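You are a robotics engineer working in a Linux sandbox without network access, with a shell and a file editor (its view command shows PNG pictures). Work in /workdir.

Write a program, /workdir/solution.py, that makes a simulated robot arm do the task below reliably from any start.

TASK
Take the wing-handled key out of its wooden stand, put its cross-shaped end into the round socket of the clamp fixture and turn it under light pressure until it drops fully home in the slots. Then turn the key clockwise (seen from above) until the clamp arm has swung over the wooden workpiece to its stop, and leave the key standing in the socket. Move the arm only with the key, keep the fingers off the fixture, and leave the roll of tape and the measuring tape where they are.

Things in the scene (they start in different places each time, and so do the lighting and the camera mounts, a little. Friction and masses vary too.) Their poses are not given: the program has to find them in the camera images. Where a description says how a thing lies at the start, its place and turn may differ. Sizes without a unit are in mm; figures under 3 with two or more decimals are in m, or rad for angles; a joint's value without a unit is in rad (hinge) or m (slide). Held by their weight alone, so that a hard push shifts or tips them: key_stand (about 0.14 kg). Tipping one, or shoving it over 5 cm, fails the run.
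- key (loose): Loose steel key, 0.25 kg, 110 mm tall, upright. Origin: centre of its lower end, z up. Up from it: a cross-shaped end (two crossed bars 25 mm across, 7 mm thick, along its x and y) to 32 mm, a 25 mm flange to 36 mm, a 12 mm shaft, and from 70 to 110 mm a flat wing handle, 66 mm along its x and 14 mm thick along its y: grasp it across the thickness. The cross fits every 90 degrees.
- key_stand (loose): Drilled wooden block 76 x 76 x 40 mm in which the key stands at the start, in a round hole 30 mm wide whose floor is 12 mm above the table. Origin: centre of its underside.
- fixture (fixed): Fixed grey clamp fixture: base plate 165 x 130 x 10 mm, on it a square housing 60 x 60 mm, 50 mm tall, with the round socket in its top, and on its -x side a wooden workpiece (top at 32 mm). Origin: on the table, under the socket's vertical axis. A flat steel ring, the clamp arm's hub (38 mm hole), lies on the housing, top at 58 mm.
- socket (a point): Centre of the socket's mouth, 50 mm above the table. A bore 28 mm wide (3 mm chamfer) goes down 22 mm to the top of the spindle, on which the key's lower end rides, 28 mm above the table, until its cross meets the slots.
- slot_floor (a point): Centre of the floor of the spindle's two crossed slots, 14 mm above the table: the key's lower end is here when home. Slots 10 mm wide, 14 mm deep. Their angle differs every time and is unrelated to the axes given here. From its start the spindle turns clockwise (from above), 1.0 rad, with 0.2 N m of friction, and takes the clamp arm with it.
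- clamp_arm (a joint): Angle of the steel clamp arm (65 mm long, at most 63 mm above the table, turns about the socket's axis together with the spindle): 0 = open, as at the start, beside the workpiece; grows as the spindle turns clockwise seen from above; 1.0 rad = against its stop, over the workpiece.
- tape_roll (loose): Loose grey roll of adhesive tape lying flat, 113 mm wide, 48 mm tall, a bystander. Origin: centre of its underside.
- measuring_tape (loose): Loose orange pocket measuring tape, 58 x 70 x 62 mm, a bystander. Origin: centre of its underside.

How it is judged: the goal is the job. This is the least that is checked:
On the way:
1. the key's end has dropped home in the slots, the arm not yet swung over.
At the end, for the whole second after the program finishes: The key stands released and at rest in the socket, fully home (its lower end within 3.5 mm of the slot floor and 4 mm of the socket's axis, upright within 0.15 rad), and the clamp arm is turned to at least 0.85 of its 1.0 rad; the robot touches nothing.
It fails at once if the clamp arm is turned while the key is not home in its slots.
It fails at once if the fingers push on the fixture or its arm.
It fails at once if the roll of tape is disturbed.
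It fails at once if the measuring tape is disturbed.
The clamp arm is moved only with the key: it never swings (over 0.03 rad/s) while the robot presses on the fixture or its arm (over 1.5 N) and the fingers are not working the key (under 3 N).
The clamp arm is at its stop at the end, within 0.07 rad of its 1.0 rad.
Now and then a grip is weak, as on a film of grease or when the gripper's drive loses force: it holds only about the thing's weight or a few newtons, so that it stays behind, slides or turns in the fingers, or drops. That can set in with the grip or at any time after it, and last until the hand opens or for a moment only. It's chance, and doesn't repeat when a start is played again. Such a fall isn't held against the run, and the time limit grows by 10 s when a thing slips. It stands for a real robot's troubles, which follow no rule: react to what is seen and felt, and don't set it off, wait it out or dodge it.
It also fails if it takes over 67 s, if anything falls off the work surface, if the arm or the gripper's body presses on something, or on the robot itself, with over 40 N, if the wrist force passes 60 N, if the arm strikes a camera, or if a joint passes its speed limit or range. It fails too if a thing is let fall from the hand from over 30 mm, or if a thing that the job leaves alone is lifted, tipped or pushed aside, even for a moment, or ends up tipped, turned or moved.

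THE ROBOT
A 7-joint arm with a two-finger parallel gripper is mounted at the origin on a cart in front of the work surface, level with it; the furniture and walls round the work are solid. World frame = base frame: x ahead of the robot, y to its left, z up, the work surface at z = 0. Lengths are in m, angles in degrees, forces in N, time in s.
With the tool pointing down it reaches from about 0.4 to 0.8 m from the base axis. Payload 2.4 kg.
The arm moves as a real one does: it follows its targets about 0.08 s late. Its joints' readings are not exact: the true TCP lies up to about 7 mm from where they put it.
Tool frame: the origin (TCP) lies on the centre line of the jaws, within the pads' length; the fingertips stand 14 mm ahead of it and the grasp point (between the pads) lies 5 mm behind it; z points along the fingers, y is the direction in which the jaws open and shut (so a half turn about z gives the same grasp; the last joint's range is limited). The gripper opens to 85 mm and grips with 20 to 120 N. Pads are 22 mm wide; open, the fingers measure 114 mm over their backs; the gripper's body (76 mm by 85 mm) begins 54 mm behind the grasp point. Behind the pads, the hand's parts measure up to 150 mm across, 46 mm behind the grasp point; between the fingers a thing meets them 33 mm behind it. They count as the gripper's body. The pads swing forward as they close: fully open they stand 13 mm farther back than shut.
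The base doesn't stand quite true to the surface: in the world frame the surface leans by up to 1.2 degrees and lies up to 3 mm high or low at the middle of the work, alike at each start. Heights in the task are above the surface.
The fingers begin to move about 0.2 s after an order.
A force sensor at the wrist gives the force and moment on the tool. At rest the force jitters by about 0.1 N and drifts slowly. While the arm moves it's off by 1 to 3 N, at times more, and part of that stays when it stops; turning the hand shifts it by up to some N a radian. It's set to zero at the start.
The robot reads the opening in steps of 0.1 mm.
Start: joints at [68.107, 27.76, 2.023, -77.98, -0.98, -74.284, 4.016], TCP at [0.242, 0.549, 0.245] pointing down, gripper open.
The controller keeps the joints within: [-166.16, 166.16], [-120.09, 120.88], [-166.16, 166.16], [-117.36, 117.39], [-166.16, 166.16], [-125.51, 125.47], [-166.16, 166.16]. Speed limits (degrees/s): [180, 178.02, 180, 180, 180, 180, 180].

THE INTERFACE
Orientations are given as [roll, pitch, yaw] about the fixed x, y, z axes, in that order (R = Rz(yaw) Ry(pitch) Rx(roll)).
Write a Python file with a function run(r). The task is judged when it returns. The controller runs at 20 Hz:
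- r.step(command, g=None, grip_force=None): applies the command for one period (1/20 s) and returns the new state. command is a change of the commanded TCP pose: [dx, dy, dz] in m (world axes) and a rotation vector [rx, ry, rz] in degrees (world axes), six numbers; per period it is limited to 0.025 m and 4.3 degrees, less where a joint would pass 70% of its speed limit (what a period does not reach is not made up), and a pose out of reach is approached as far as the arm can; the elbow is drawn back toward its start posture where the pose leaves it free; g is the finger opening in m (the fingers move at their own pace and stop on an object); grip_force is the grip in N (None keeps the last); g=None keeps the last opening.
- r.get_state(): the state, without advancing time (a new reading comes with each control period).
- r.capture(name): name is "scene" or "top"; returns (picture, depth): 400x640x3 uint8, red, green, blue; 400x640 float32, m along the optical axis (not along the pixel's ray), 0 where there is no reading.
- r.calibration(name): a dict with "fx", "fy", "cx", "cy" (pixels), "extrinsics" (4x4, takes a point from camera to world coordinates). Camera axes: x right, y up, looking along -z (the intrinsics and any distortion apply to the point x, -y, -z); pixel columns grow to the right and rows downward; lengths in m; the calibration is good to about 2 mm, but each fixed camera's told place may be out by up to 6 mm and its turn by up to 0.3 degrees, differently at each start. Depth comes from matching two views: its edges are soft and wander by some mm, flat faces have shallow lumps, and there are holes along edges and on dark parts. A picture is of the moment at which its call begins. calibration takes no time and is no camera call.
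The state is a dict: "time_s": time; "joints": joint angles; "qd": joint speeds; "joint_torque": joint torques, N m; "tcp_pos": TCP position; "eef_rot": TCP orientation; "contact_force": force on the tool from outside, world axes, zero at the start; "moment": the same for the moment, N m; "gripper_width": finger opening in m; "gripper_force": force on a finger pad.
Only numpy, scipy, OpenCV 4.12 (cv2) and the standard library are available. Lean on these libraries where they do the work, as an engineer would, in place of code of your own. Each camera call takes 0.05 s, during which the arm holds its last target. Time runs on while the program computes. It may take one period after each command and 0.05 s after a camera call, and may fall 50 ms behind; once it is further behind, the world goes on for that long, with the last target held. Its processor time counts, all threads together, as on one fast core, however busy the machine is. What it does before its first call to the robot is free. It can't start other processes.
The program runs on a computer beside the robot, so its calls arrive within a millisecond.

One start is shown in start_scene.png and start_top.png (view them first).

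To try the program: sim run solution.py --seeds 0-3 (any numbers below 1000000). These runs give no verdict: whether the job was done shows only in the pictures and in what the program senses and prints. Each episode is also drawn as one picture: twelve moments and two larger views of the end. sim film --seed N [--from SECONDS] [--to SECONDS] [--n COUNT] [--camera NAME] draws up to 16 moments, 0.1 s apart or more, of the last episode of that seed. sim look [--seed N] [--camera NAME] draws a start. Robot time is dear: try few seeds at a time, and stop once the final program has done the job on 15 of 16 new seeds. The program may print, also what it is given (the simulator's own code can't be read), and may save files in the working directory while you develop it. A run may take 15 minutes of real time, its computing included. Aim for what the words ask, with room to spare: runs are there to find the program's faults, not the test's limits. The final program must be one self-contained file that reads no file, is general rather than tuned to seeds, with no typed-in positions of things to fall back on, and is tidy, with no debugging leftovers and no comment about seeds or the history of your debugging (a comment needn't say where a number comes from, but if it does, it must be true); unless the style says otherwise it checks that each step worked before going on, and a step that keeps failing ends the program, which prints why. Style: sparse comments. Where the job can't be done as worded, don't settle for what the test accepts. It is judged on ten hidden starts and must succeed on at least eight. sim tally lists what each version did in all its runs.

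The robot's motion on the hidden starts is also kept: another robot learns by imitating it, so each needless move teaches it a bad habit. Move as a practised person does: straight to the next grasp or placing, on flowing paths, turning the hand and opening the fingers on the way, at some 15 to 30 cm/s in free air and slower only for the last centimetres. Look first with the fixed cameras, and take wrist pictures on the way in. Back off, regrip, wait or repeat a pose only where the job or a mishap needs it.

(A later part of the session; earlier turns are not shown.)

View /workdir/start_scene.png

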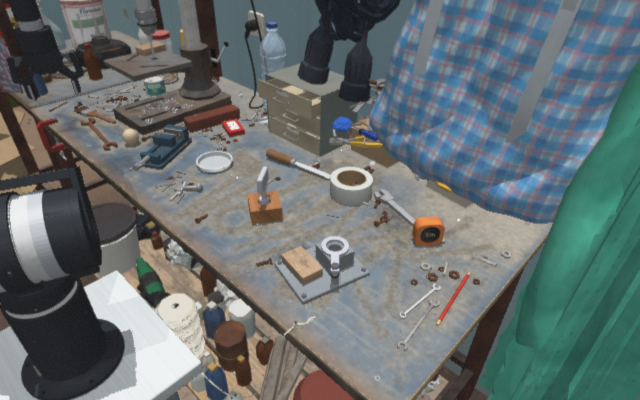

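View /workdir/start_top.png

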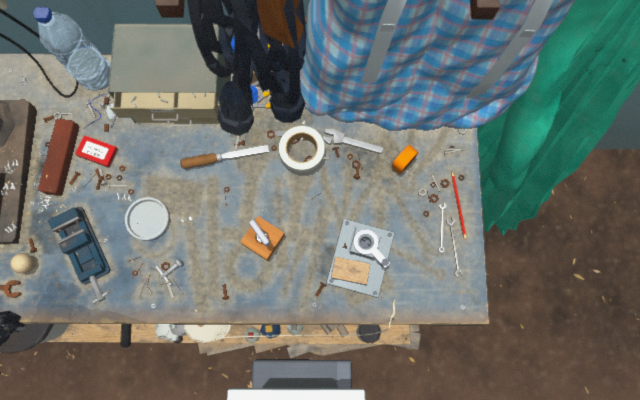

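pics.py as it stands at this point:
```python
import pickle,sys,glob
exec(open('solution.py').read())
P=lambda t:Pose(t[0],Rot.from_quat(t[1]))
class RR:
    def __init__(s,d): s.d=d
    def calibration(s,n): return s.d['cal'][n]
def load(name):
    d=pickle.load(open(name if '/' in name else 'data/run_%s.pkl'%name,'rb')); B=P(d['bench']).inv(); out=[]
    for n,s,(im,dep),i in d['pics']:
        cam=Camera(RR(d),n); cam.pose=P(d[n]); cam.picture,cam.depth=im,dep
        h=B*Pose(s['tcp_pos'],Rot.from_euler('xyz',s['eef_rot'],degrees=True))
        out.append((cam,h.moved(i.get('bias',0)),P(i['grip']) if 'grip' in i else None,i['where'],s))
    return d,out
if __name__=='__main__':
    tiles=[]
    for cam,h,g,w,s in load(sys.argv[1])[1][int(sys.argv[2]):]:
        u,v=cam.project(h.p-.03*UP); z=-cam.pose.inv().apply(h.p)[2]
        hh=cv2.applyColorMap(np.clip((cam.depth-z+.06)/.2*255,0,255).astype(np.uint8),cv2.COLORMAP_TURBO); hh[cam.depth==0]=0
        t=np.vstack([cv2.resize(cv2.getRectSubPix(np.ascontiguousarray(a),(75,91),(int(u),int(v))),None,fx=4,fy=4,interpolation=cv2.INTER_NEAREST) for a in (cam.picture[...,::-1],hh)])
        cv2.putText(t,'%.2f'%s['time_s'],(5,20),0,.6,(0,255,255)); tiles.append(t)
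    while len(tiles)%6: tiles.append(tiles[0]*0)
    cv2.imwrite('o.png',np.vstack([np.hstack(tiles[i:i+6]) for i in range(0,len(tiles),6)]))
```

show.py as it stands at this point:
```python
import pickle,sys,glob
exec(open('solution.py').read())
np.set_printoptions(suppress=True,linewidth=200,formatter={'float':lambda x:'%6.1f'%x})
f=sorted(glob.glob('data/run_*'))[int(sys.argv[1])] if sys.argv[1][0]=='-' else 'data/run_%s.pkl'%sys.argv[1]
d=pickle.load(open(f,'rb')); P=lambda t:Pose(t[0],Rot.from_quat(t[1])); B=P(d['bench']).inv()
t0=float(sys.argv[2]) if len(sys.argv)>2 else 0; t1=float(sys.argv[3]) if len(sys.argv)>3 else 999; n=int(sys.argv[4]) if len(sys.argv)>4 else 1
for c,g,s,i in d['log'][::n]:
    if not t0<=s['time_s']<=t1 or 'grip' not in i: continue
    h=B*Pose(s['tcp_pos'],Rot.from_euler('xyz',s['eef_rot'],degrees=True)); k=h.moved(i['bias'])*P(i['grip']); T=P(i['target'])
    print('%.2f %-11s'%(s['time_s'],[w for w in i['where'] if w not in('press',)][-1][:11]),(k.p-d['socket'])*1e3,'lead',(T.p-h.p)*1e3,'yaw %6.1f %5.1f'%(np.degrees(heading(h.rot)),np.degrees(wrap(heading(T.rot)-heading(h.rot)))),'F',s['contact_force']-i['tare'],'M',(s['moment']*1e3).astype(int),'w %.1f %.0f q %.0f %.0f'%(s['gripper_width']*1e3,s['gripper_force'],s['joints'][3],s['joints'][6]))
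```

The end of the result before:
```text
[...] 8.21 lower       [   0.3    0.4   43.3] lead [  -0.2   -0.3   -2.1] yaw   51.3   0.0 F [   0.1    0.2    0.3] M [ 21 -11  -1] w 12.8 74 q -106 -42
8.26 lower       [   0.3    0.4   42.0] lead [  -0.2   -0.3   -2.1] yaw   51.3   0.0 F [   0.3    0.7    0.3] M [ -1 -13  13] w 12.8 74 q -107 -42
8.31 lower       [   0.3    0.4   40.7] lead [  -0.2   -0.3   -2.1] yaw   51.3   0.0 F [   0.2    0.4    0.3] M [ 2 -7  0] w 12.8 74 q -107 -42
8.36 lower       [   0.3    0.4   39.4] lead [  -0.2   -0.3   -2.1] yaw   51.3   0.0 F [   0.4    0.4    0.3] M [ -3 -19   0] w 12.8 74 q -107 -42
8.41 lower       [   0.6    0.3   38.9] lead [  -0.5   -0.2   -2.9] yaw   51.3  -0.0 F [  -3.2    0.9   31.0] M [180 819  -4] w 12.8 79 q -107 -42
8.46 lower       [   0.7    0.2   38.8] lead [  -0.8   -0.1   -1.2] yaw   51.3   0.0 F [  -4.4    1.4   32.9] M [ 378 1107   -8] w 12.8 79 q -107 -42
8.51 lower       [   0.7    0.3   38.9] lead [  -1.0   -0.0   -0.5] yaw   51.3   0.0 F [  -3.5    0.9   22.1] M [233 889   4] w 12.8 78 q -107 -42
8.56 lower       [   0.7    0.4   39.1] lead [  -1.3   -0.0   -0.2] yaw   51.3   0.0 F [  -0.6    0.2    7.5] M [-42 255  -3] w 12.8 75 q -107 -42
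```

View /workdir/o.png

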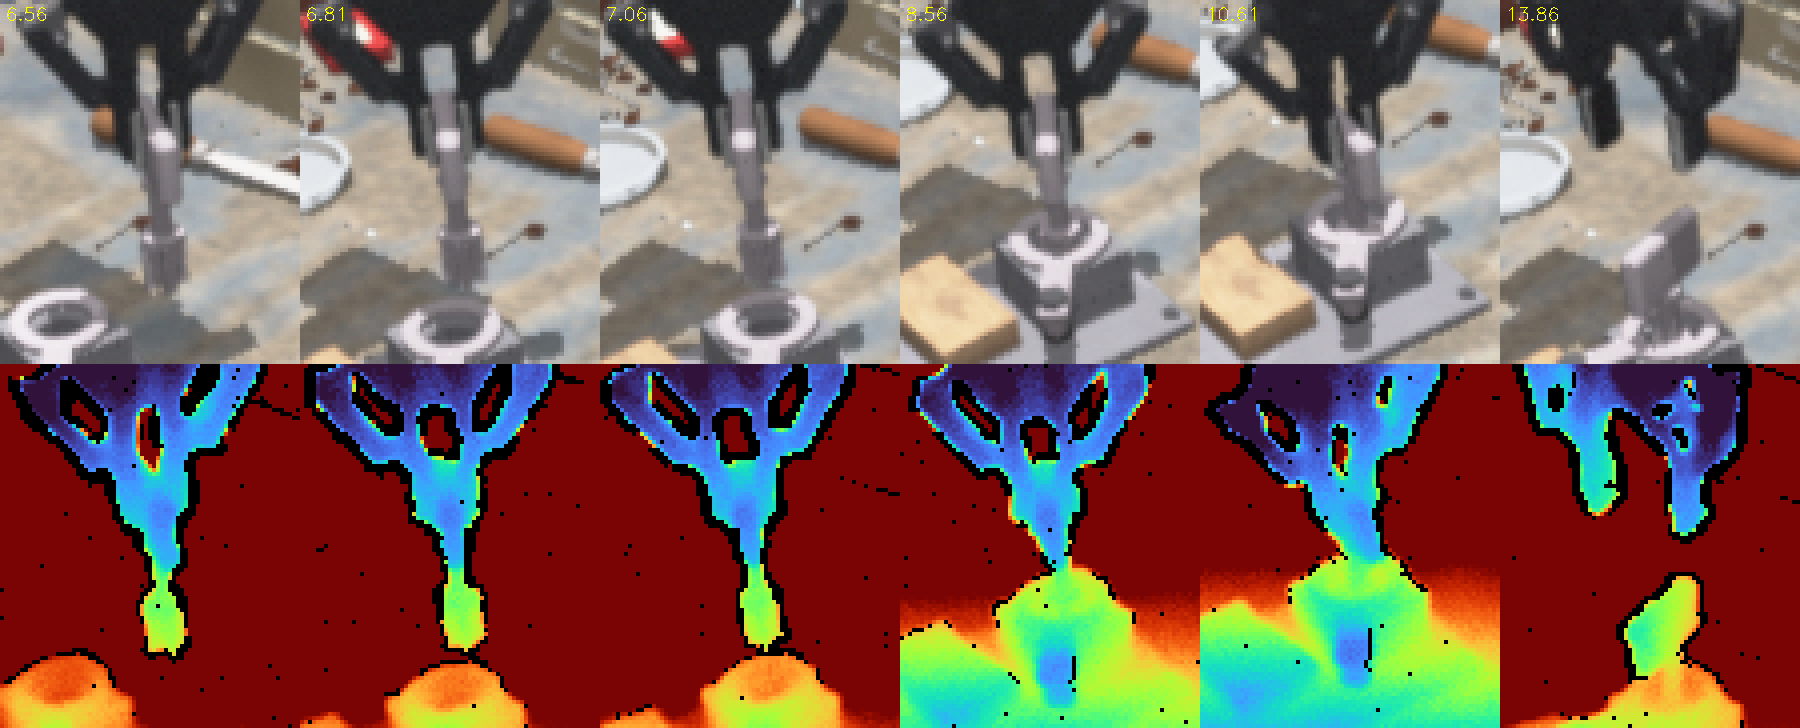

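```bash
cd /workdir; cat > t2.py <<'E'
from pics import *
np.set_printoptions(suppress=True,linewidth=220,formatter={'float':lambda x:'%5.2f'%x})
zs=np.arange(-28,17,4)*1e-3
print(zs*1e3)
core=np.array([[x,0,z] for x in (-.029,-.022,.022,.029) for z in (.074,.08,.09,.10,.106)]+[[0,0,z] for z in np.arange(.04,.07,.005)]+[[x,y,z] for x,y in((.008,0),(-.008,0),(0,.008),(0,-.008)) for z in (.003,.01,.02,.032)])
for f in sorted(glob.glob('data/run_*'))[1:]:
    d,ps=load(f); print(f)
    for cam,h,g,w,s in ps:
        if g is None or 'sight_hand' in w or s['gripper_width']>.02: continue
        guess=h*g
        points = cam.points_near(guess.apply(0.045 * UP), 0.085); q = h.inv().apply(points)
        beside = (abs(q[:, 0]) > 0.017) & (q[:, 2] > -0.022)
        pts = points[(points[:, 2] > ABOVE_THINGS) & (abs(q[:, 1]) < 0.022) & (beside | (q[:, 2] > 0.021))]
        A=[];B=[]
        for z in zs:
            k,_=fit_key(pts,guess*Pose(z*UP),np.array([0.004, 0.003, 0.0001, 0.003, 0.01, 0.003]))
            dd=key_distance(k.inv().apply(pts))/.002; A.append(np.mean(np.log1p(dd*dd)))
            c=k.apply(core); uv=np.round(cam.project(c)).astype(int); D=cam.depth[uv[:,1],uv[:,0]]; gap=D+cam.pose.inv().apply(c)[:,2]
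            B.append(np.mean((D==0)*.5+(gap>.008)))
        A=np.array(A);B=np.array(B)
        print('%3d yaw %4d z %3d'%(len(pts),np.degrees(heading(h.rot)),guess.p[2]*1e3),A,'%3d'%(zs[A.argmin()]*1e3),B,'%3d'%(zs[(A+B).argmin()]*1e3))
E
OMP_NUM_THREADS=1 python3 t2.py
```

```text
[-28.00 -24.00 -20.00 -16.00 -12.00 -8.00 -4.00  0.00  4.00  8.00 12.00 16.00]
data/run_2155838.pkl
155 yaw   49 z 100 [ 1.98  1.67  1.38  1.13  0.91  0.64  0.39  0.42  0.48  0.52  0.66  0.87]  -4 [ 0.47  0.36  0.31  0.24  0.17  0.13  0.09  0.06  0.12  0.15  0.20  0.26]   0
138 yaw   47 z 100 [ 2.17  1.90  1.55  1.28  0.98  0.63  0.38  0.47  0.53  0.53  0.61  0.79]  -4 [ 0.48  0.47  0.35  0.29  0.21  0.16  0.09  0.06  0.09  0.16  0.17  0.24]  -4
136 yaw   47 z  95 [ 2.37  2.05  1.70  1.33  0.92  0.57  0.38  0.41  0.44  0.46  0.56  0.73]  -4 [ 0.48  0.37  0.35  0.30  0.20  0.16  0.09  0.08  0.10  0.14  0.21  0.29]  -4
 66 yaw   47 z  29 [ 3.09  2.60  2.09  1.59  1.14  0.76  0.44  0.46  0.52  0.52  0.62  0.82]  -4 [ 0.14  0.12  0.09  0.07  0.05  0.02  0.00  0.02  0.07  0.10  0.17  0.26]  -4
 65 yaw   90 z  15 [ 2.65  2.16  1.72  1.26  0.84  0.48  0.31  0.35  0.40  0.45  0.64  0.93]  -4 [ 0.24  0.22  0.19  0.15  0.12  0.06  0.01  0.00  0.03  0.05  0.09  0.14]  -4
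data/run_2156418.pkl
259 yaw  -34 z 100 [ 1.96  1.65  1.34  1.06  0.79  0.53  0.34  0.28  0.30  0.35  0.49  0.78]   0 [ 0.60  0.48  0.43  0.31  0.24  0.13  0.08  0.10  0.09  0.17  0.17  0.31]   0
298 yaw  -35 z 100 [ 1.82  1.48  1.13  0.85  0.57  0.33  0.30  0.34  0.38  0.54  0.81  1.17]  -4 [ 0.47  0.43  0.33  0.30  0.14  0.13  0.07  0.09  0.19  0.22  0.30  0.29]  -4
316 yaw  -35 z  94 [ 1.80  1.50  1.17  0.84  0.58  0.35  0.29  0.32  0.37  0.47  0.71  1.04]  -4 [ 0.49  0.45  0.31  0.31  0.14  0.09  0.00  0.14  0.14  0.14  0.21  0.26]  -4
177 yaw  -35 z  32 [ 2.24  1.76  1.32  0.95  0.63  0.37  0.37  0.37  0.37  0.45  0.66  0.91]   4 [ 0.27  0.20  0.17  0.13  0.08  0.00  0.05  0.03  0.15  0.22  0.26  0.21]  -8
 91 yaw   36 z  18 [ 3.19  2.71  2.19  1.56  0.91  0.39  0.36  0.57  0.62  0.76  0.97  1.30]  -4 [ 0.14  0.10  0.07  0.02  0.02  0.00  0.02  0.01  0.10  0.14  0.22  0.17]  -4
data/run_2156419.pkl
197 yaw  -65 z 100 [ 1.74  1.42  1.18  0.91  0.68  0.51  0.35  0.32  0.33  0.38  0.48  0.73]   0 [ 0.59  0.51  0.49  0.40  0.31  0.12  0.10  0.06  0.06  0.12  0.09  0.20]   0
208 yaw  -65 z 100 [ 1.88  1.58  1.28  0.98  0.73  0.50  0.36  0.35  0.37  0.38  0.48  0.74]   0 [ 0.56  0.45  0.42  0.34  0.24  0.13  0.07  0.06  0.05  0.10  0.13  0.20]   0
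204 yaw  -65 z  96 [ 1.84  1.58  1.26  0.96  0.71  0.47  0.32  0.32  0.33  0.34  0.46  0.72]   0 [ 0.66  0.53  0.50  0.40  0.27  0.17  0.12  0.09  0.09  0.10  0.15  0.23]   0
117 yaw  -65 z  28 [ 2.59  2.03  1.52  1.15  0.77  0.49  0.33  0.35  0.35  0.33  0.43  0.67]   8 [ 0.33  0.31  0.27  0.24  0.22  0.16  0.05  0.01  0.10  0.15  0.15  0.21]   0
 84 yaw  -26 z  14 [ 2.45  1.87  1.42  0.97  0.67  0.48  0.36  0.34  0.34  0.35  0.40  0.67]   0 [ 0.23  0.24  0.29  0.23  0.19  0.15  0.10  0.07  0.08  0.15  0.13  0.14]   0
data/run_2156938.pkl
121 yaw   20 z 100 [ 1.82  1.62  1.37  1.21  0.95  0.65  0.37  0.37  0.44  0.52  0.59  0.81]   0 [ 0.63  0.52  0.56  0.33  0.26  0.21  0.12  0.10  0.12  0.28  0.23  0.26]   0
145 yaw   20 z 100 [ 1.92  1.64  1.41  1.17  0.91  0.62  0.40  0.37  0.40  0.42  0.52  0.74]   0 [ 0.56  0.48  0.44  0.31  0.23  0.17  0.08  0.05  0.05  0.08  0.17  0.17]   0
140 yaw   20 z  95 [ 1.92  1.64  1.35  1.09  0.82  0.66  0.40  0.33  0.41  0.48  0.58  0.78]   0 [ 0.51  0.45  0.37  0.37  0.34  0.17  0.08  0.03  0.03  0.08  0.14  0.19]   0
 71 yaw   20 z  27 [ 2.96  2.38  1.88  1.44  1.00  0.62  0.34  0.41  0.41  0.42  0.47  0.62]  -4 [ 0.22  0.21  0.15  0.10  0.08  0.07  0.02  0.00  0.02  0.09  0.09  0.16]  -4
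 71 yaw   99 z  14 [ 2.91  2.32  1.78  1.26  0.78  0.51  0.39  0.42  0.43  0.43  0.48  0.66]  -4 [ 0.24  0.23  0.20  0.16  0.10  0.07  0.01  0.00  0.01  0.05  0.12  0.12]  -4
data/run_2156940.pkl
149 yaw   44 z 100 [ 1.85  1.59  1.39  1.20  1.04  0.70  0.46  0.37  0.39  0.43  0.52  0.72]   0 [ 0.52  0.42  0.35  0.34  0.34  0.12  0.09  0.05  0.08  0.17  0.17  0.24]   0
161 yaw   45 z 100 [ 1.90  1.59  1.35  1.13  0.88  0.61  0.39  0.35  0.39  0.43  0.53  0.75]   0 [ 0.47  0.44  0.30  0.29  0.17  0.17  0.05  0.03  0.05  0.13  0.13  0.23]   0
144 yaw   45 z  96 [ 1.82  1.51  1.23  1.01  0.82  0.65  0.44  0.37  0.38  0.39  0.49  0.67]   0 [ 0.43  0.41  0.35  0.26  0.22  0.13  0.08  0.07  0.09  0.14  0.14  0.26]   0
 64 yaw   45 z  28 [ 3.06  2.50  1.93  1.47  1.03  0.72  0.41  0.43  0.50  0.47  0.50  0.66]  -4 [ 0.15  0.13  0.10  0.10  0.08  0.05  0.01  0.03  0.06  0.12  0.14  0.22]  -4
 61 yaw  103 z  14 [ 2.69  2.12  1.68  1.25  0.88  0.58  0.38  0.41  0.47  0.46  0.61  0.89]  -4 [ 0.26  0.22  0.22  0.17  0.14  0.05  0.03  0.00  0.01  0.06  0.05  0.07]  -4
data/run_2156944.pkl
160 yaw   62 z 101 [ 1.50  1.24  0.87  0.50  0.29  0.38  0.47  0.57  0.77  1.06  1.38  1.78] -12 [ 0.31  0.23  0.14  0.08  0.03  0.05  0.06  0.13  0.22  0.20  0.17  0.29] -12
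156 yaw   53 z 101 [ 1.34  1.08  0.77  0.46  0.30  0.41  0.47  0.53  0.72  0.98  1.32  1.69] -12 [ 0.30  0.22  0.17  0.06  0.02  0.03  0.10  0.14  0.21  0.28  0.28  0.37] -12
141 yaw   51 z  95 [ 1.50  1.23  0.90  0.52  0.29  0.41  0.45  0.48  0.59  0.83  1.14  1.48] -12 [ 0.30  0.24  0.20  0.13  0.07  0.08  0.09  0.16  0.24  0.26  0.37  0.36] -12
 73 yaw   51 z  39 [ 2.21  1.74  1.27  0.77  0.33  0.45  0.65  0.63  0.72  0.80  0.96  1.16] -12 [ 0.12  0.08  0.08  0.03  0.02  0.01  0.05  0.15  0.26  0.28  0.31  0.37] -12
 72 yaw   74 z  25 [ 1.90  1.36  0.88  0.51  0.29  0.39  0.43  0.47  0.66  0.94  1.26  1.61] -12 [ 0.12  0.08  0.09  0.03  0.08  0.03  0.08  0.12  0.15  0.14  0.19  0.21] -12
```

```bash
cd /workdir; cat > kin.py <<'E'
import pickle,glob,numpy as np,itertools
from scipy.spatial.transform import Rotation as Rot
from scipy.optimize import least_squares
S=[s for f in glob.glob('data/run_*') for c,g,s,i in pickle.load(open(f,'rb'))['log'][::10]]
Q=np.radians([s['joints'] for s in S]); P=np.array([s['tcp_pos'] for s in S]); R=Rot.from_euler('xyz',[s['eef_rot'] for s in S],degrees=True)
res=[]
for sg in itertools.product((1,-1),repeat=6):
    sg=(1,)+sg; Rs=[]; r=Rot.identity(len(Q))
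    for j,a in enumerate('zyzyzyz'): r=r*Rot.from_euler(a,sg[j]*Q[:,j]); Rs.append(r)
    E=r.inv()*R; res.append(((E*E.mean().inv()).magnitude().mean(),sg,E.mean().as_euler('xyz',degrees=True),Rs))
res.sort(key=lambda x:x[0]); print([x[:3] for x in res[:3]]); Rs=res[0][3]
cols=[np.tile([0,0,1.],(len(Q),1))]+[Rs[j].apply(v) for j in (1,3,6) for v in ([0,0,1],)]+[Rs[j].apply([1,0,0]) for j in (0,2,4)]+[Rs[j].apply([0,1,0]) for j in (1,3,5)]
A=np.stack([c.ravel() for c in cols],1); x=np.linalg.lstsq(A,P.ravel(),rcond=None)[0]; print(x.round(4),abs(A@x-P.ravel()).max())
print(np.degrees(Q.min(0)).round(),np.degrees(Q.max(0)).round())
# sensor position from lateral loads
E
python3 kin.py
```

```text
[(np.float64(4.2465995629057525e-16), (1, 1, 1, -1, 1, -1, 1), array([1.27222187e-14, 0.00000000e+00, 1.79965088e+02])), (np.float64(0.015273309294687263), (1, -1, 1, 1, 1, 1, 1), array([-4.93559087e-02,  6.09691266e-01,  1.79964825e+02])), (np.float64(0.12772704520414613), (1, -1, 1, 1, -1, 1, 1), array([  -4.1714454 ,    0.38671179, -176.04953031]))]
[ 0.2676  0.4399  0.4066  0.3003 -0.      0.      0.      0.0764 -0.0644
 -0.0463] 5.551115123125783e-16
[ -17.   11.  -32. -110.   -4.  -74. -128.] [ 68.  44.   8. -70.  18. -47.  77.]
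```

```bash
cd /workdir; cat > probe2.py <<'E'
import numpy as np
def run(r):
    s=r.get_state(); p0=s['tcp_pos']; u=np.r_[p0[:2]/np.linalg.norm(p0[:2]),0]
    for d,n in ((-.012,20),(-.005,10),(0,6),(.012,20),(.005,10),(0,6)):
        for i in range(n): s=r.step(np.r_[u*d,0,0,0])
        print(((s['tcp_pos']-p0)*1e3).round(1),s['eef_rot'].round(1),s['joints'].round(1))
E
sim run probe2.py --seeds 0-0
```

```text
seed 0: ran (4.9 s)
  peaks (forces smoothed over 0.04 s; joint_speed as a share of its limit): {'wrist_N': 2.23, 'joint_speed': 0.57}
  printed:
    [ -90.5 -203.9    0.8] [-179.9    0.    66.2] [  76.1    1.1   -4.7 -112.3    0.2  -66.6    5.2]
    [-114.  -257.7    0.8] [-1.8e+02 -1.0e-01  6.6e+01] [  97.7   -4.6  -22.8 -117.1   -1.9  -67.     9.8]
    [-118.  -263.8    0.9] [-1.799e+02 -1.000e-01  6.640e+01] [ 105.4   -5.1  -28.8 -117.2   -2.6  -67.2   11.4]
    [-25.5 -62.   -0.7] [179.9   0.2  66. ] [ 85.   25.2 -21.2 -85.4   9.2 -71.3  -3.4]
    [-2.5 -6.   0.4] [-180.    -0.    66.2] [ 79.3  31.  -15.4 -75.4   8.2 -74.6  -2.3]
    [0.2 0.4 0. ] [1.80e+02 1.00e-01 6.62e+01] [ 77.9  31.4 -13.3 -74.5   7.1 -75.   -1.6]
seed 0 drawn, picture: /workdir/pics/film_20_0.png
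1 run
```

```bash
cd /workdir; cat > t3.py <<'E'
from pics import *
np.set_printoptions(suppress=True,linewidth=220,precision=1)
tiles=[]
for f in sorted(glob.glob('data/run_*'))[1:]:
    d,ps=load(f); t=np.full((900,300,3),255,np.uint8); o=[];tips=[]
    for cam,h,g,w,s in ps[2:]:
        off=hand_offset(cam,h)
        if off is None: continue
        h=h.moved(off); q=h.inv().apply(cam.points_near(h.apply(-.08*UP),.14)); r=np.hypot(q[:,0],q[:,1])
        for a,b in zip(r,q[:,2]): cv2.circle(t,(int(a*4000),int(800+b*4000)),1,(0,0,0),-1)
        m=(r>.027)&(r<.034)&(abs(q[:,2]+.157)<.014); o.append(np.median(q[m,2])*1e3)
    print(f,np.array(o),m.sum())
    for z in range(-200,21,20): cv2.line(t,(0,800+4*z),(20,800+4*z),(0,0,255)); cv2.putText(t,str(z),(20,800+4*z),0,.4,(0,0,255))
    tiles.append(t)
cv2.imwrite('o.png',np.hstack(tiles))
E
python3 t3.py
```

View /workdir/o.png

```text
data/run_2155838.pkl [-160.1 -161.2 -161.6 -159.6 -159.9 -160.2 -159.7 -159.6 -160.1] 62
data/run_2156418.pkl [-164.3 -163.8 -164.5 -163.5 -163.4 -163.6 -163.3 -163.9 -163.5] 111
data/run_2156419.pkl [-159.5 -159.1 -159.6 -160.4 -160.6 -160.5 -161.2 -160.3 -160.7] 79
data/run_2156938.pkl [-158.2 -158.8 -158.2 -159.3 -158.4 -158.5 -158.7 -158.9 -158.9] 47
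data/run_2156940.pkl [-157.6 -157.7 -157.6 -157.8 -157.1 -157.  -157.3 -156.  -156.7] 53
data/run_2156944.pkl [-157.8 -157.4 -157.7 -157.6 -157.2 -157.4 -156.7 -156.7 -156.9] 74
```

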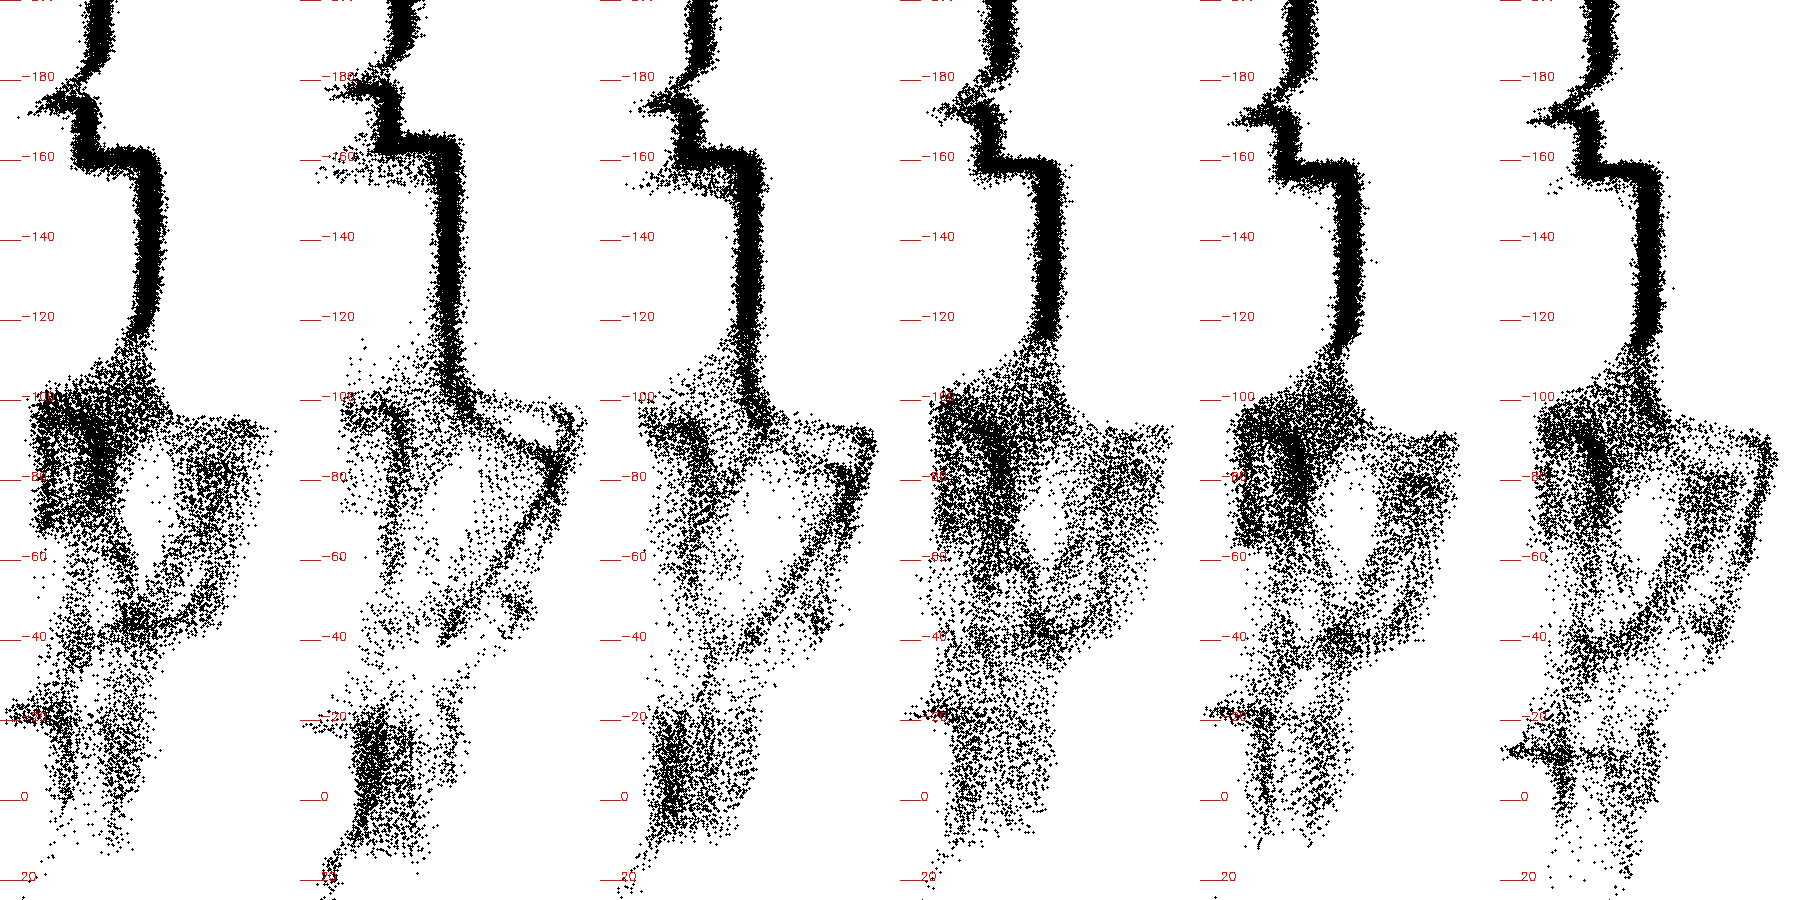

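```bash
cd /workdir; for f in 2156418 2156419 2156938 2156940; do python3 show.py $f | grep -B5 -A9 -m1 carry | cut -c1-40,84-170; echo; done
```

```text
3.17 grasp       [  99.9  377.5   11.4] 0 F [   1.1   -2.1   -0.4] M [-79 -44 -30] w 36.7 0 q -81 53
3.22 grasp       [ 100.1  377.6   11.6] 0 F [   1.3   -2.2   -0.0] M [-81 -29 -22] w 29.2 0 q -81 54
3.27 grasp       [ 100.2  377.6   11.9] 0 F [   1.3   -2.1    0.0] M [-70 -45 -29] w 21.7 0 q -82 54
3.32 grasp       [ 100.3  377.7   12.1] 0 F [   1.9   -1.5    0.7] M [  52 -148  -26] w 14.2 0 q -82 54
3.37 grasp       [ 100.4  377.7   12.3] 0 F [   1.3   -2.2   -1.7] M [-85 -69 -15] w 12.9 71 q -82 54
3.42 carry       [ 100.3  377.7   12.3] 0 F [   1.4   -2.0   -0.4] M [ -71 -110  -25] w 12.9 71 q -82 54
3.47 carry       [ 100.2  377.7   12.3] 0 F [   1.1   -2.0   -2.2] M [-76 -25 -26] w 12.9 71 q -82 54
3.52 carry       [ 100.2  377.8   12.6] 0 F [   1.3   -1.9   -3.1] M [-69 -32 -20] w 12.9 71 q -82 54
3.57 carry       [  99.8  377.6   14.0] 0 F [   1.6   -2.2   -3.1] M [-38 -77 -14] w 12.9 71 q -82 54
3.62 carry       [  98.6  377.0   16.7] 0 F [   0.9   -2.3   -4.3] M [-89   0  -4] w 12.9 71 q -82 54
3.67 carry       [  97.8  376.7   21.7] 0 F [   0.8   -2.1   -4.2] M [-14 -39 -28] w 12.9 70 q -82 55
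3.72 carry       [  98.0  376.7   29.4] 0 F [   0.8   -2.3   -3.7] M [-78 -13 -29] w 12.9 70 q -81 55
3.77 carry       [  98.5  376.9   39.1] 0 F [   1.4   -2.4   -2.9] M [-72 -42 -41] w 12.9 70 q -81 55
3.82 carry       [  99.1  377.1   49.9] 0 F [   2.1   -2.0   -2.8] M [-77 -39 -56] w 12.9 70 q -80 55
3.87 carry       [  99.5  377.3   61.0] 0 F [   1.7   -1.8   -2.6] M [-57 -38 -23] w 12.9 70 q -80 55

3.39 grasp       [-152.2  176.9   12.4] 0 F [  -0.6   -0.2    0.1] M [8 8 2] w 36.7 0 q -110 64
3.44 grasp       [-152.2  176.9   12.4] 0 F [  -0.6   -0.1    0.2] M [-22  18   9] w 29.2 0 q -110 64
3.49 grasp       [-152.2  176.9   12.4] 0 F [  -0.7   -0.2    0.0] M [-13   8   5] w 21.7 0 q -110 64
3.54 grasp       [-152.2  176.8   12.4] 0 F [  -1.3   -0.4    1.0] M [  60 -204    0] w 14.2 3 q -110 64
3.59 grasp       [-151.9  176.9   12.5] 0 F [  -0.4    0.3    7.7] M [15 80 11] w 13.1 71 q -110 64
3.64 carry       [-151.9  176.9   12.5] 0 F [  -0.7    0.3    8.3] M [42 21 -6] w 13.1 71 q -110 64
3.69 carry       [-151.9  176.9   12.5] 0 F [  -0.5    0.2    6.4] M [ 20 -11 -17] w 13.1 71 q -110 64
3.74 carry       [-152.1  177.0   12.6] 0 F [  -0.1   -0.1   -3.4] M [ 18 -43   5] w 13.1 70 q -110 64
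3.79 carry       [-153.5  177.3   13.5] 1 F [  -0.9    0.3   -4.2] M [39 23  5] w 13.1 69 q -110 64
3.84 carry       [-155.1  177.1   16.2] 1 F [  -1.4    0.2   -4.1] M [27 52 -5] w 13.1 69 q -110 65
3.89 carry       [-155.4  176.7   21.6] 1 F [  -1.0    0.3   -4.3] M [ 1 39 14] w 13.1 69 q -110 65
3.94 carry       [-154.8  176.4   29.4] 1 F [   0.1    0.4   -3.9] M [-7 -6  8] w 13.1 69 q -109 65
3.99 carry       [-154.2  176.4   38.8] 1 F [  -0.2    0.5   -3.9] M [ -2   1 -19] w 13.1 69 q -109 66
4.04 carry       [-153.9  176.5   49.3] 1 F [   0.5   -0.4   -3.9] M [-2 16  2] w 13.1 69 q -108 66
4.09 carry       [-153.5  176.6   60.3] 1 F [  -0.2   -0.5   -3.5] M [11 12 -7] w 13.1 69 q -107 67

4.08 grasp       [  17.1 -195.0   11.7] 0 F [  -0.0   -0.3   -0.2] M [-17  18  -6] w 36.7 0 q -92 -33
4.13 grasp       [  17.2 -195.0   11.9] 0 F [  -0.2   -0.5   -0.0] M [-22  20   0] w 29.2 0 q -92 -33
4.18 grasp       [  17.2 -195.0   12.0] 0 F [  -0.1   -0.6    0.1] M [-17   3  -5] w 21.7 0 q -92 -33
4.23 grasp       [  17.3 -195.0   12.2] 0 F [  -0.6   -2.6    0.9] M [-275  136  -60] w 14.2 6 q -92 -33
4.28 grasp       [  17.5 -195.1   12.3] 0 F [   0.4   -0.6   -1.9] M [-48 -16  -3] w 13.2 70 q -92 -33
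4.33 carry       [  17.3 -195.1   12.3] 0 F [   0.2   -0.6   -0.5] M [-32 -81   0] w 13.2 70 q -92 -33
4.38 carry       [  17.3 -195.0   12.3] 0 F [   0.0   -0.5   -2.5] M [-20   5  -9] w 13.2 70 q -92 -33
4.43 carry       [  17.3 -195.0   12.6] 0 F [   0.4   -0.4   -3.1] M [-3 -6 -6] w 13.2 70 q -92 -33
4.48 carry       [  16.8 -194.9   14.0] 0 F [   0.5   -0.5   -3.6] M [ -1 -40   2] w 13.2 70 q -92 -33
4.53 carry       [  15.4 -194.8   16.8] 0 F [  -0.4   -0.3   -3.9] M [  4  33 -13] w 13.2 70 q -92 -32
4.58 carry       [  14.5 -194.7   21.9] 0 F [  -0.5   -0.2   -4.2] M [ -8  47 -18] w 13.2 70 q -92 -32
4.63 carry       [  14.7 -194.8   29.5] 0 F [  -0.7   -0.1   -4.1] M [-6 15  5] w 13.2 70 q -92 -32
4.68 carry       [  15.3 -194.9   39.1] 0 F [   0.4   -0.8   -3.4] M [-5 10  2] w 13.2 70 q -91 -32
4.73 carry       [  15.9 -195.0   49.8] 0 F [   0.1   -0.4   -2.2] M [-15   3 -15] w 13.2 70 q -91 -32
4.78 carry       [  16.3 -195.0   60.9] 0 F [  -0.1    0.4   -2.7] M [-15  -1 -10] w 13.2 70 q -90 -31

4.54 grasp       [ 131.8 -332.2   11.6] 0 F [  -0.1    0.4   -0.4] M [ 7  4 -4] w 44.1 0 q -74 -63
4.59 grasp       [ 131.8 -332.2   11.5] 0 F [  -0.0    0.4   -0.2] M [ 25  13 -13] w 36.7 0 q -74 -62
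4.64 grasp       [ 131.8 -332.2   11.6] 0 F [  -0.1    0.3   -0.2] M [ 6  7 -3] w 29.2 0 q -74 -62
4.69 grasp       [ 131.9 -332.3   11.7] 0 F [   0.1    0.4   -0.1] M [ 11   3 -11] w 21.7 0 q -74 -62
4.74 grasp       [ 132.1 -332.4   12.0] 0 F [   0.8    0.3    1.9] M [-15 -87 -14] w 14.7 39 q -74 -62
4.79 carry       [ 132.4 -332.5   12.3] 0 F [   0.5   -0.1   -1.7] M [-25 -22 -11] w 13.2 101 q -74 -62
4.84 carry       [ 132.2 -332.3   12.3] 0 F [   0.7    0.0   -0.7] M [ -29 -127  -11] w 13.2 101 q -74 -62
4.89 carry       [ 132.2 -332.2   12.6] 0 F [   0.1    0.5   -2.5] M [ 2 -7 18] w 13.2 101 q -74 -62
4.94 carry       [ 131.6 -332.0   13.8] 0 F [   0.0    0.3   -2.7] M [-3  4  7] w 13.2 101 q -74 -62
4.99 carry       [ 130.3 -331.6   16.5] 0 F [  -0.2    0.3   -3.5] M [ 7 39  0] w 13.2 101 q -74 -62
5.04 carry       [ 129.6 -331.5   21.5] 0 F [   0.0    0.5   -3.7] M [-19 -25  16] w 13.2 101 q -74 -62
5.09 carry       [ 129.7 -331.6   29.2] 0 F [  -0.2    1.3   -3.3] M [ 4 20  1] w 13.2 101 q -73 -62
5.14 carry       [ 130.3 -331.8   39.0] 0 F [   0.2    1.2   -2.8] M [15 14  0] w 13.2 101 q -73 -62
5.19 carry       [ 130.9 -332.0   49.9] 0 F [  -0.4    0.3   -2.7] M [ 14 -15   4] w 13.2 101 q -72 -61
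5.24 carry       [ 131.4 -332.1   61.2] 0 F [   0.8    0.5   -2.7] M [ 1 -4  7] w 13.2 101 q -72 -61

Traceback (most recent call last):
  File "/workdir/show.py", line 10, in <module>
    print('%.2f %-11s'%(s['time_s'],[w for w in i['where'] if w not in('press',)][-1][:11]),(k.p-d['socket'])*1e3,'lead',(T.p-h.p)*1e3,'yaw %6.1f %5.1f'%(np.degrees(heading(h.rot)),np.degrees(wrap(heading(T.rot)-heading(h.rot)))),'F',s['contact_force']-i['tare'],'M',(s['moment']*1e3).astype(int),'w %.1f %.0f q %.0f %.0f'%(s['gripper_width']*1e3,s['gripper_force'],s['joints'][3],s['joints'][6]))
    ~~~~~^^^^^^^^^^^^^^^^^^^^^^^^^^^^^^^^^^^^^^^^^^^^^^^^^^^^^^^^^^^^^^^^^^^^^^^^^^^^^^^^^^^^^^^^^^^^^^^^^^^^^^^^^^^^^^^^^^^^^^^^^^^^^^^^^^^^^^^^^^^^^^^^^^^^^^^^^^^^^^^^^^^^^^^^^^^^^^^^^^^^^^^^^^^^^^^^^^^^^^^^^^^^^^^^^^^^^^^^^^^^^^^^^^^^^^^^^^^^^^^^^^^^^^^^^^^^^^^^^^^^^^^^^^^^^^^^^^^^^^^^^^^^^^^^^^^^^^^^^^^^^^^^^^^^^^^^^^^^^^^^^^^^^^^^^^^^^^^^^^^^^^^^^^^^^^^^^^^^^^^^^^^^^^^^^^^^^^^^^^^^^^^^^^^^
BrokenPipeError: [Errno 32] Broken pipe
Traceback (most recent call last):
  File "/workdir/show.py", line 10, in <module>
    print('%.2f %-11s'%(s['time_s'],[w for w in i['where'] if w not in('press',)][-1][:11]),(k.p-d['socket'])*1e3,'lead',(T.p-h.p)*1e3,'yaw %6.1f %5.1f'%(np.degrees(heading(h.rot)),np.degrees(wrap(heading(T.rot)-heading(h.rot)))),'F',s['contact_force']-i['tare'],'M',(s['moment']*1e3).astype(int),'w %.1f %.0f q %.0f %.0f'%(s['gripper_width']*1e3,s['gripper_force'],s['joints'][3],s['joints'][6]))
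    ~~~~~^^^^^^^^^^^^^^^^^^^^^^^^^^^^^^^^^^^^^^^^^^^^^^^^^^^^^^^^^^^^^^^^^^^^^^^^^^^^^^^^^^^^^^^^^^^^^^^^^^^^^^^^^^^^^^^^^^^^^^^^^^^^^^^^^^^^^^^^^^^^^^^^^^^^^^^^^^^^^^^^^^^^^^^^^^^^^^^^^^^^^^^^^^^^^^^^^^^^^^^^^^^^^^^^^^^^^^^^^^^^^^^^^^^^^^^^^^^^^^^^^^^^^^^^^^^^^^^^^^^^^^^^^^^^^^^^^^^^^^^^^^^^^^^^^^^^^^^^^^^^^^^^^^^^^^^^^^^^^^^^^^^^^^^^^^^^^^^^^^^^^^^^^^^^^^^^^^^^^^^^^^^^^^^^^^^^^^^^^^^^^^^^^^^^
BrokenPipeError: [Errno 32] Broken pipe
Traceback (most recent call last):
  File "/workdir/show.py", line 10, in <module>
    print('%.2f %-11s'%(s['time_s'],[w for w in i['where'] if w not in('press',)][-1][:11]),(k.p-d['socket'])*1e3,'lead',(T.p-h.p)*1e3,'yaw %6.1f %5.1f'%(np.degrees(heading(h.rot)),np.degrees(wrap(heading(T.rot)-heading(h.rot)))),'F',s['contact_force']-i['tare'],'M',(s['moment']*1e3).astype(int),'w %.1f %.0f q %.0f %.0f'%(s['gripper_width']*1e3,s['gripper_force'],s['joints'][3],s['joints'][6]))
    ~~~~~^^^^^^^^^^^^^^^^^^^^^^^^^^^^^^^^^^^^^^^^^^^^^^^^^^^^^^^^^^^^^^^^^^^^^^^^^^^^^^^^^^^^^^^^^^^^^^^^^^^^^^^^^^^^^^^^^^^^^^^^^^^^^^^^^^^^^^^^^^^^^^^^^^^^^^^^^^^^^^^^^^^^^^^^^^^^^^^^^^^^^^^^^^^^^^^^^^^^^^^^^^^^^^^^^^^^^^^^^^^^^^^^^^^^^^^^^^^^^^^^^^^^^^^^^^^^^^^^^^^^^^^^^^^^^^^^^^^^^^^^^^^^^^^^^^^^^^^^^^^^^^^^^^^^^^^^^^^^^^^^^^^^^^^^^^^^^^^^^^^^^^^^^^^^^^^^^^^^^^^^^^^^^^^^^^^^^^^^^^^^^^^^^^^^
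BrokenPipeError: [Errno 32] Broken pipe
Traceback (most recent call last):
  File "/workdir/show.py", line 10, in <module>
    print('%.2f %-11s'%(s['time_s'],[w for w in i['where'] if w not in('press',)][-1][:11]),(k.p-d['socket'])*1e3,'lead',(T.p-h.p)*1e3,'yaw %6.1f %5.1f'%(np.degrees(heading(h.rot)),np.degrees(wrap(heading(T.rot)-heading(h.rot)))),'F',s['contact_force']-i['tare'],'M',(s['moment']*1e3).astype(int),'w %.1f %.0f q %.0f %.0f'%(s['gripper_width']*1e3,s['gripper_force'],s['joints'][3],s['joints'][6]))
    ~~~~~^^^^^^^^^^^^^^^^^^^^^^^^^^^^^^^^^^^^^^^^^^^^^^^^^^^^^^^^^^^^^^^^^^^^^^^^^^^^^^^^^^^^^^^^^^^^^^^^^^^^^^^^^^^^^^^^^^^^^^^^^^^^^^^^^^^^^^^^^^^^^^^^^^^^^^^^^^^^^^^^^^^^^^^^^^^^^^^^^^^^^^^^^^^^^^^^^^^^^^^^^^^^^^^^^^^^^^^^^^^^^^^^^^^^^^^^^^^^^^^^^^^^^^^^^^^^^^^^^^^^^^^^^^^^^^^^^^^^^^^^^^^^^^^^^^^^^^^^^^^^^^^^^^^^^^^^^^^^^^^^^^^^^^^^^^^^^^^^^^^^^^^^^^^^^^^^^^^^^^^^^^^^^^^^^^^^^^^^^^^^^^^^^^^^
BrokenPipeError: [Errno 32] Broken pipe
```

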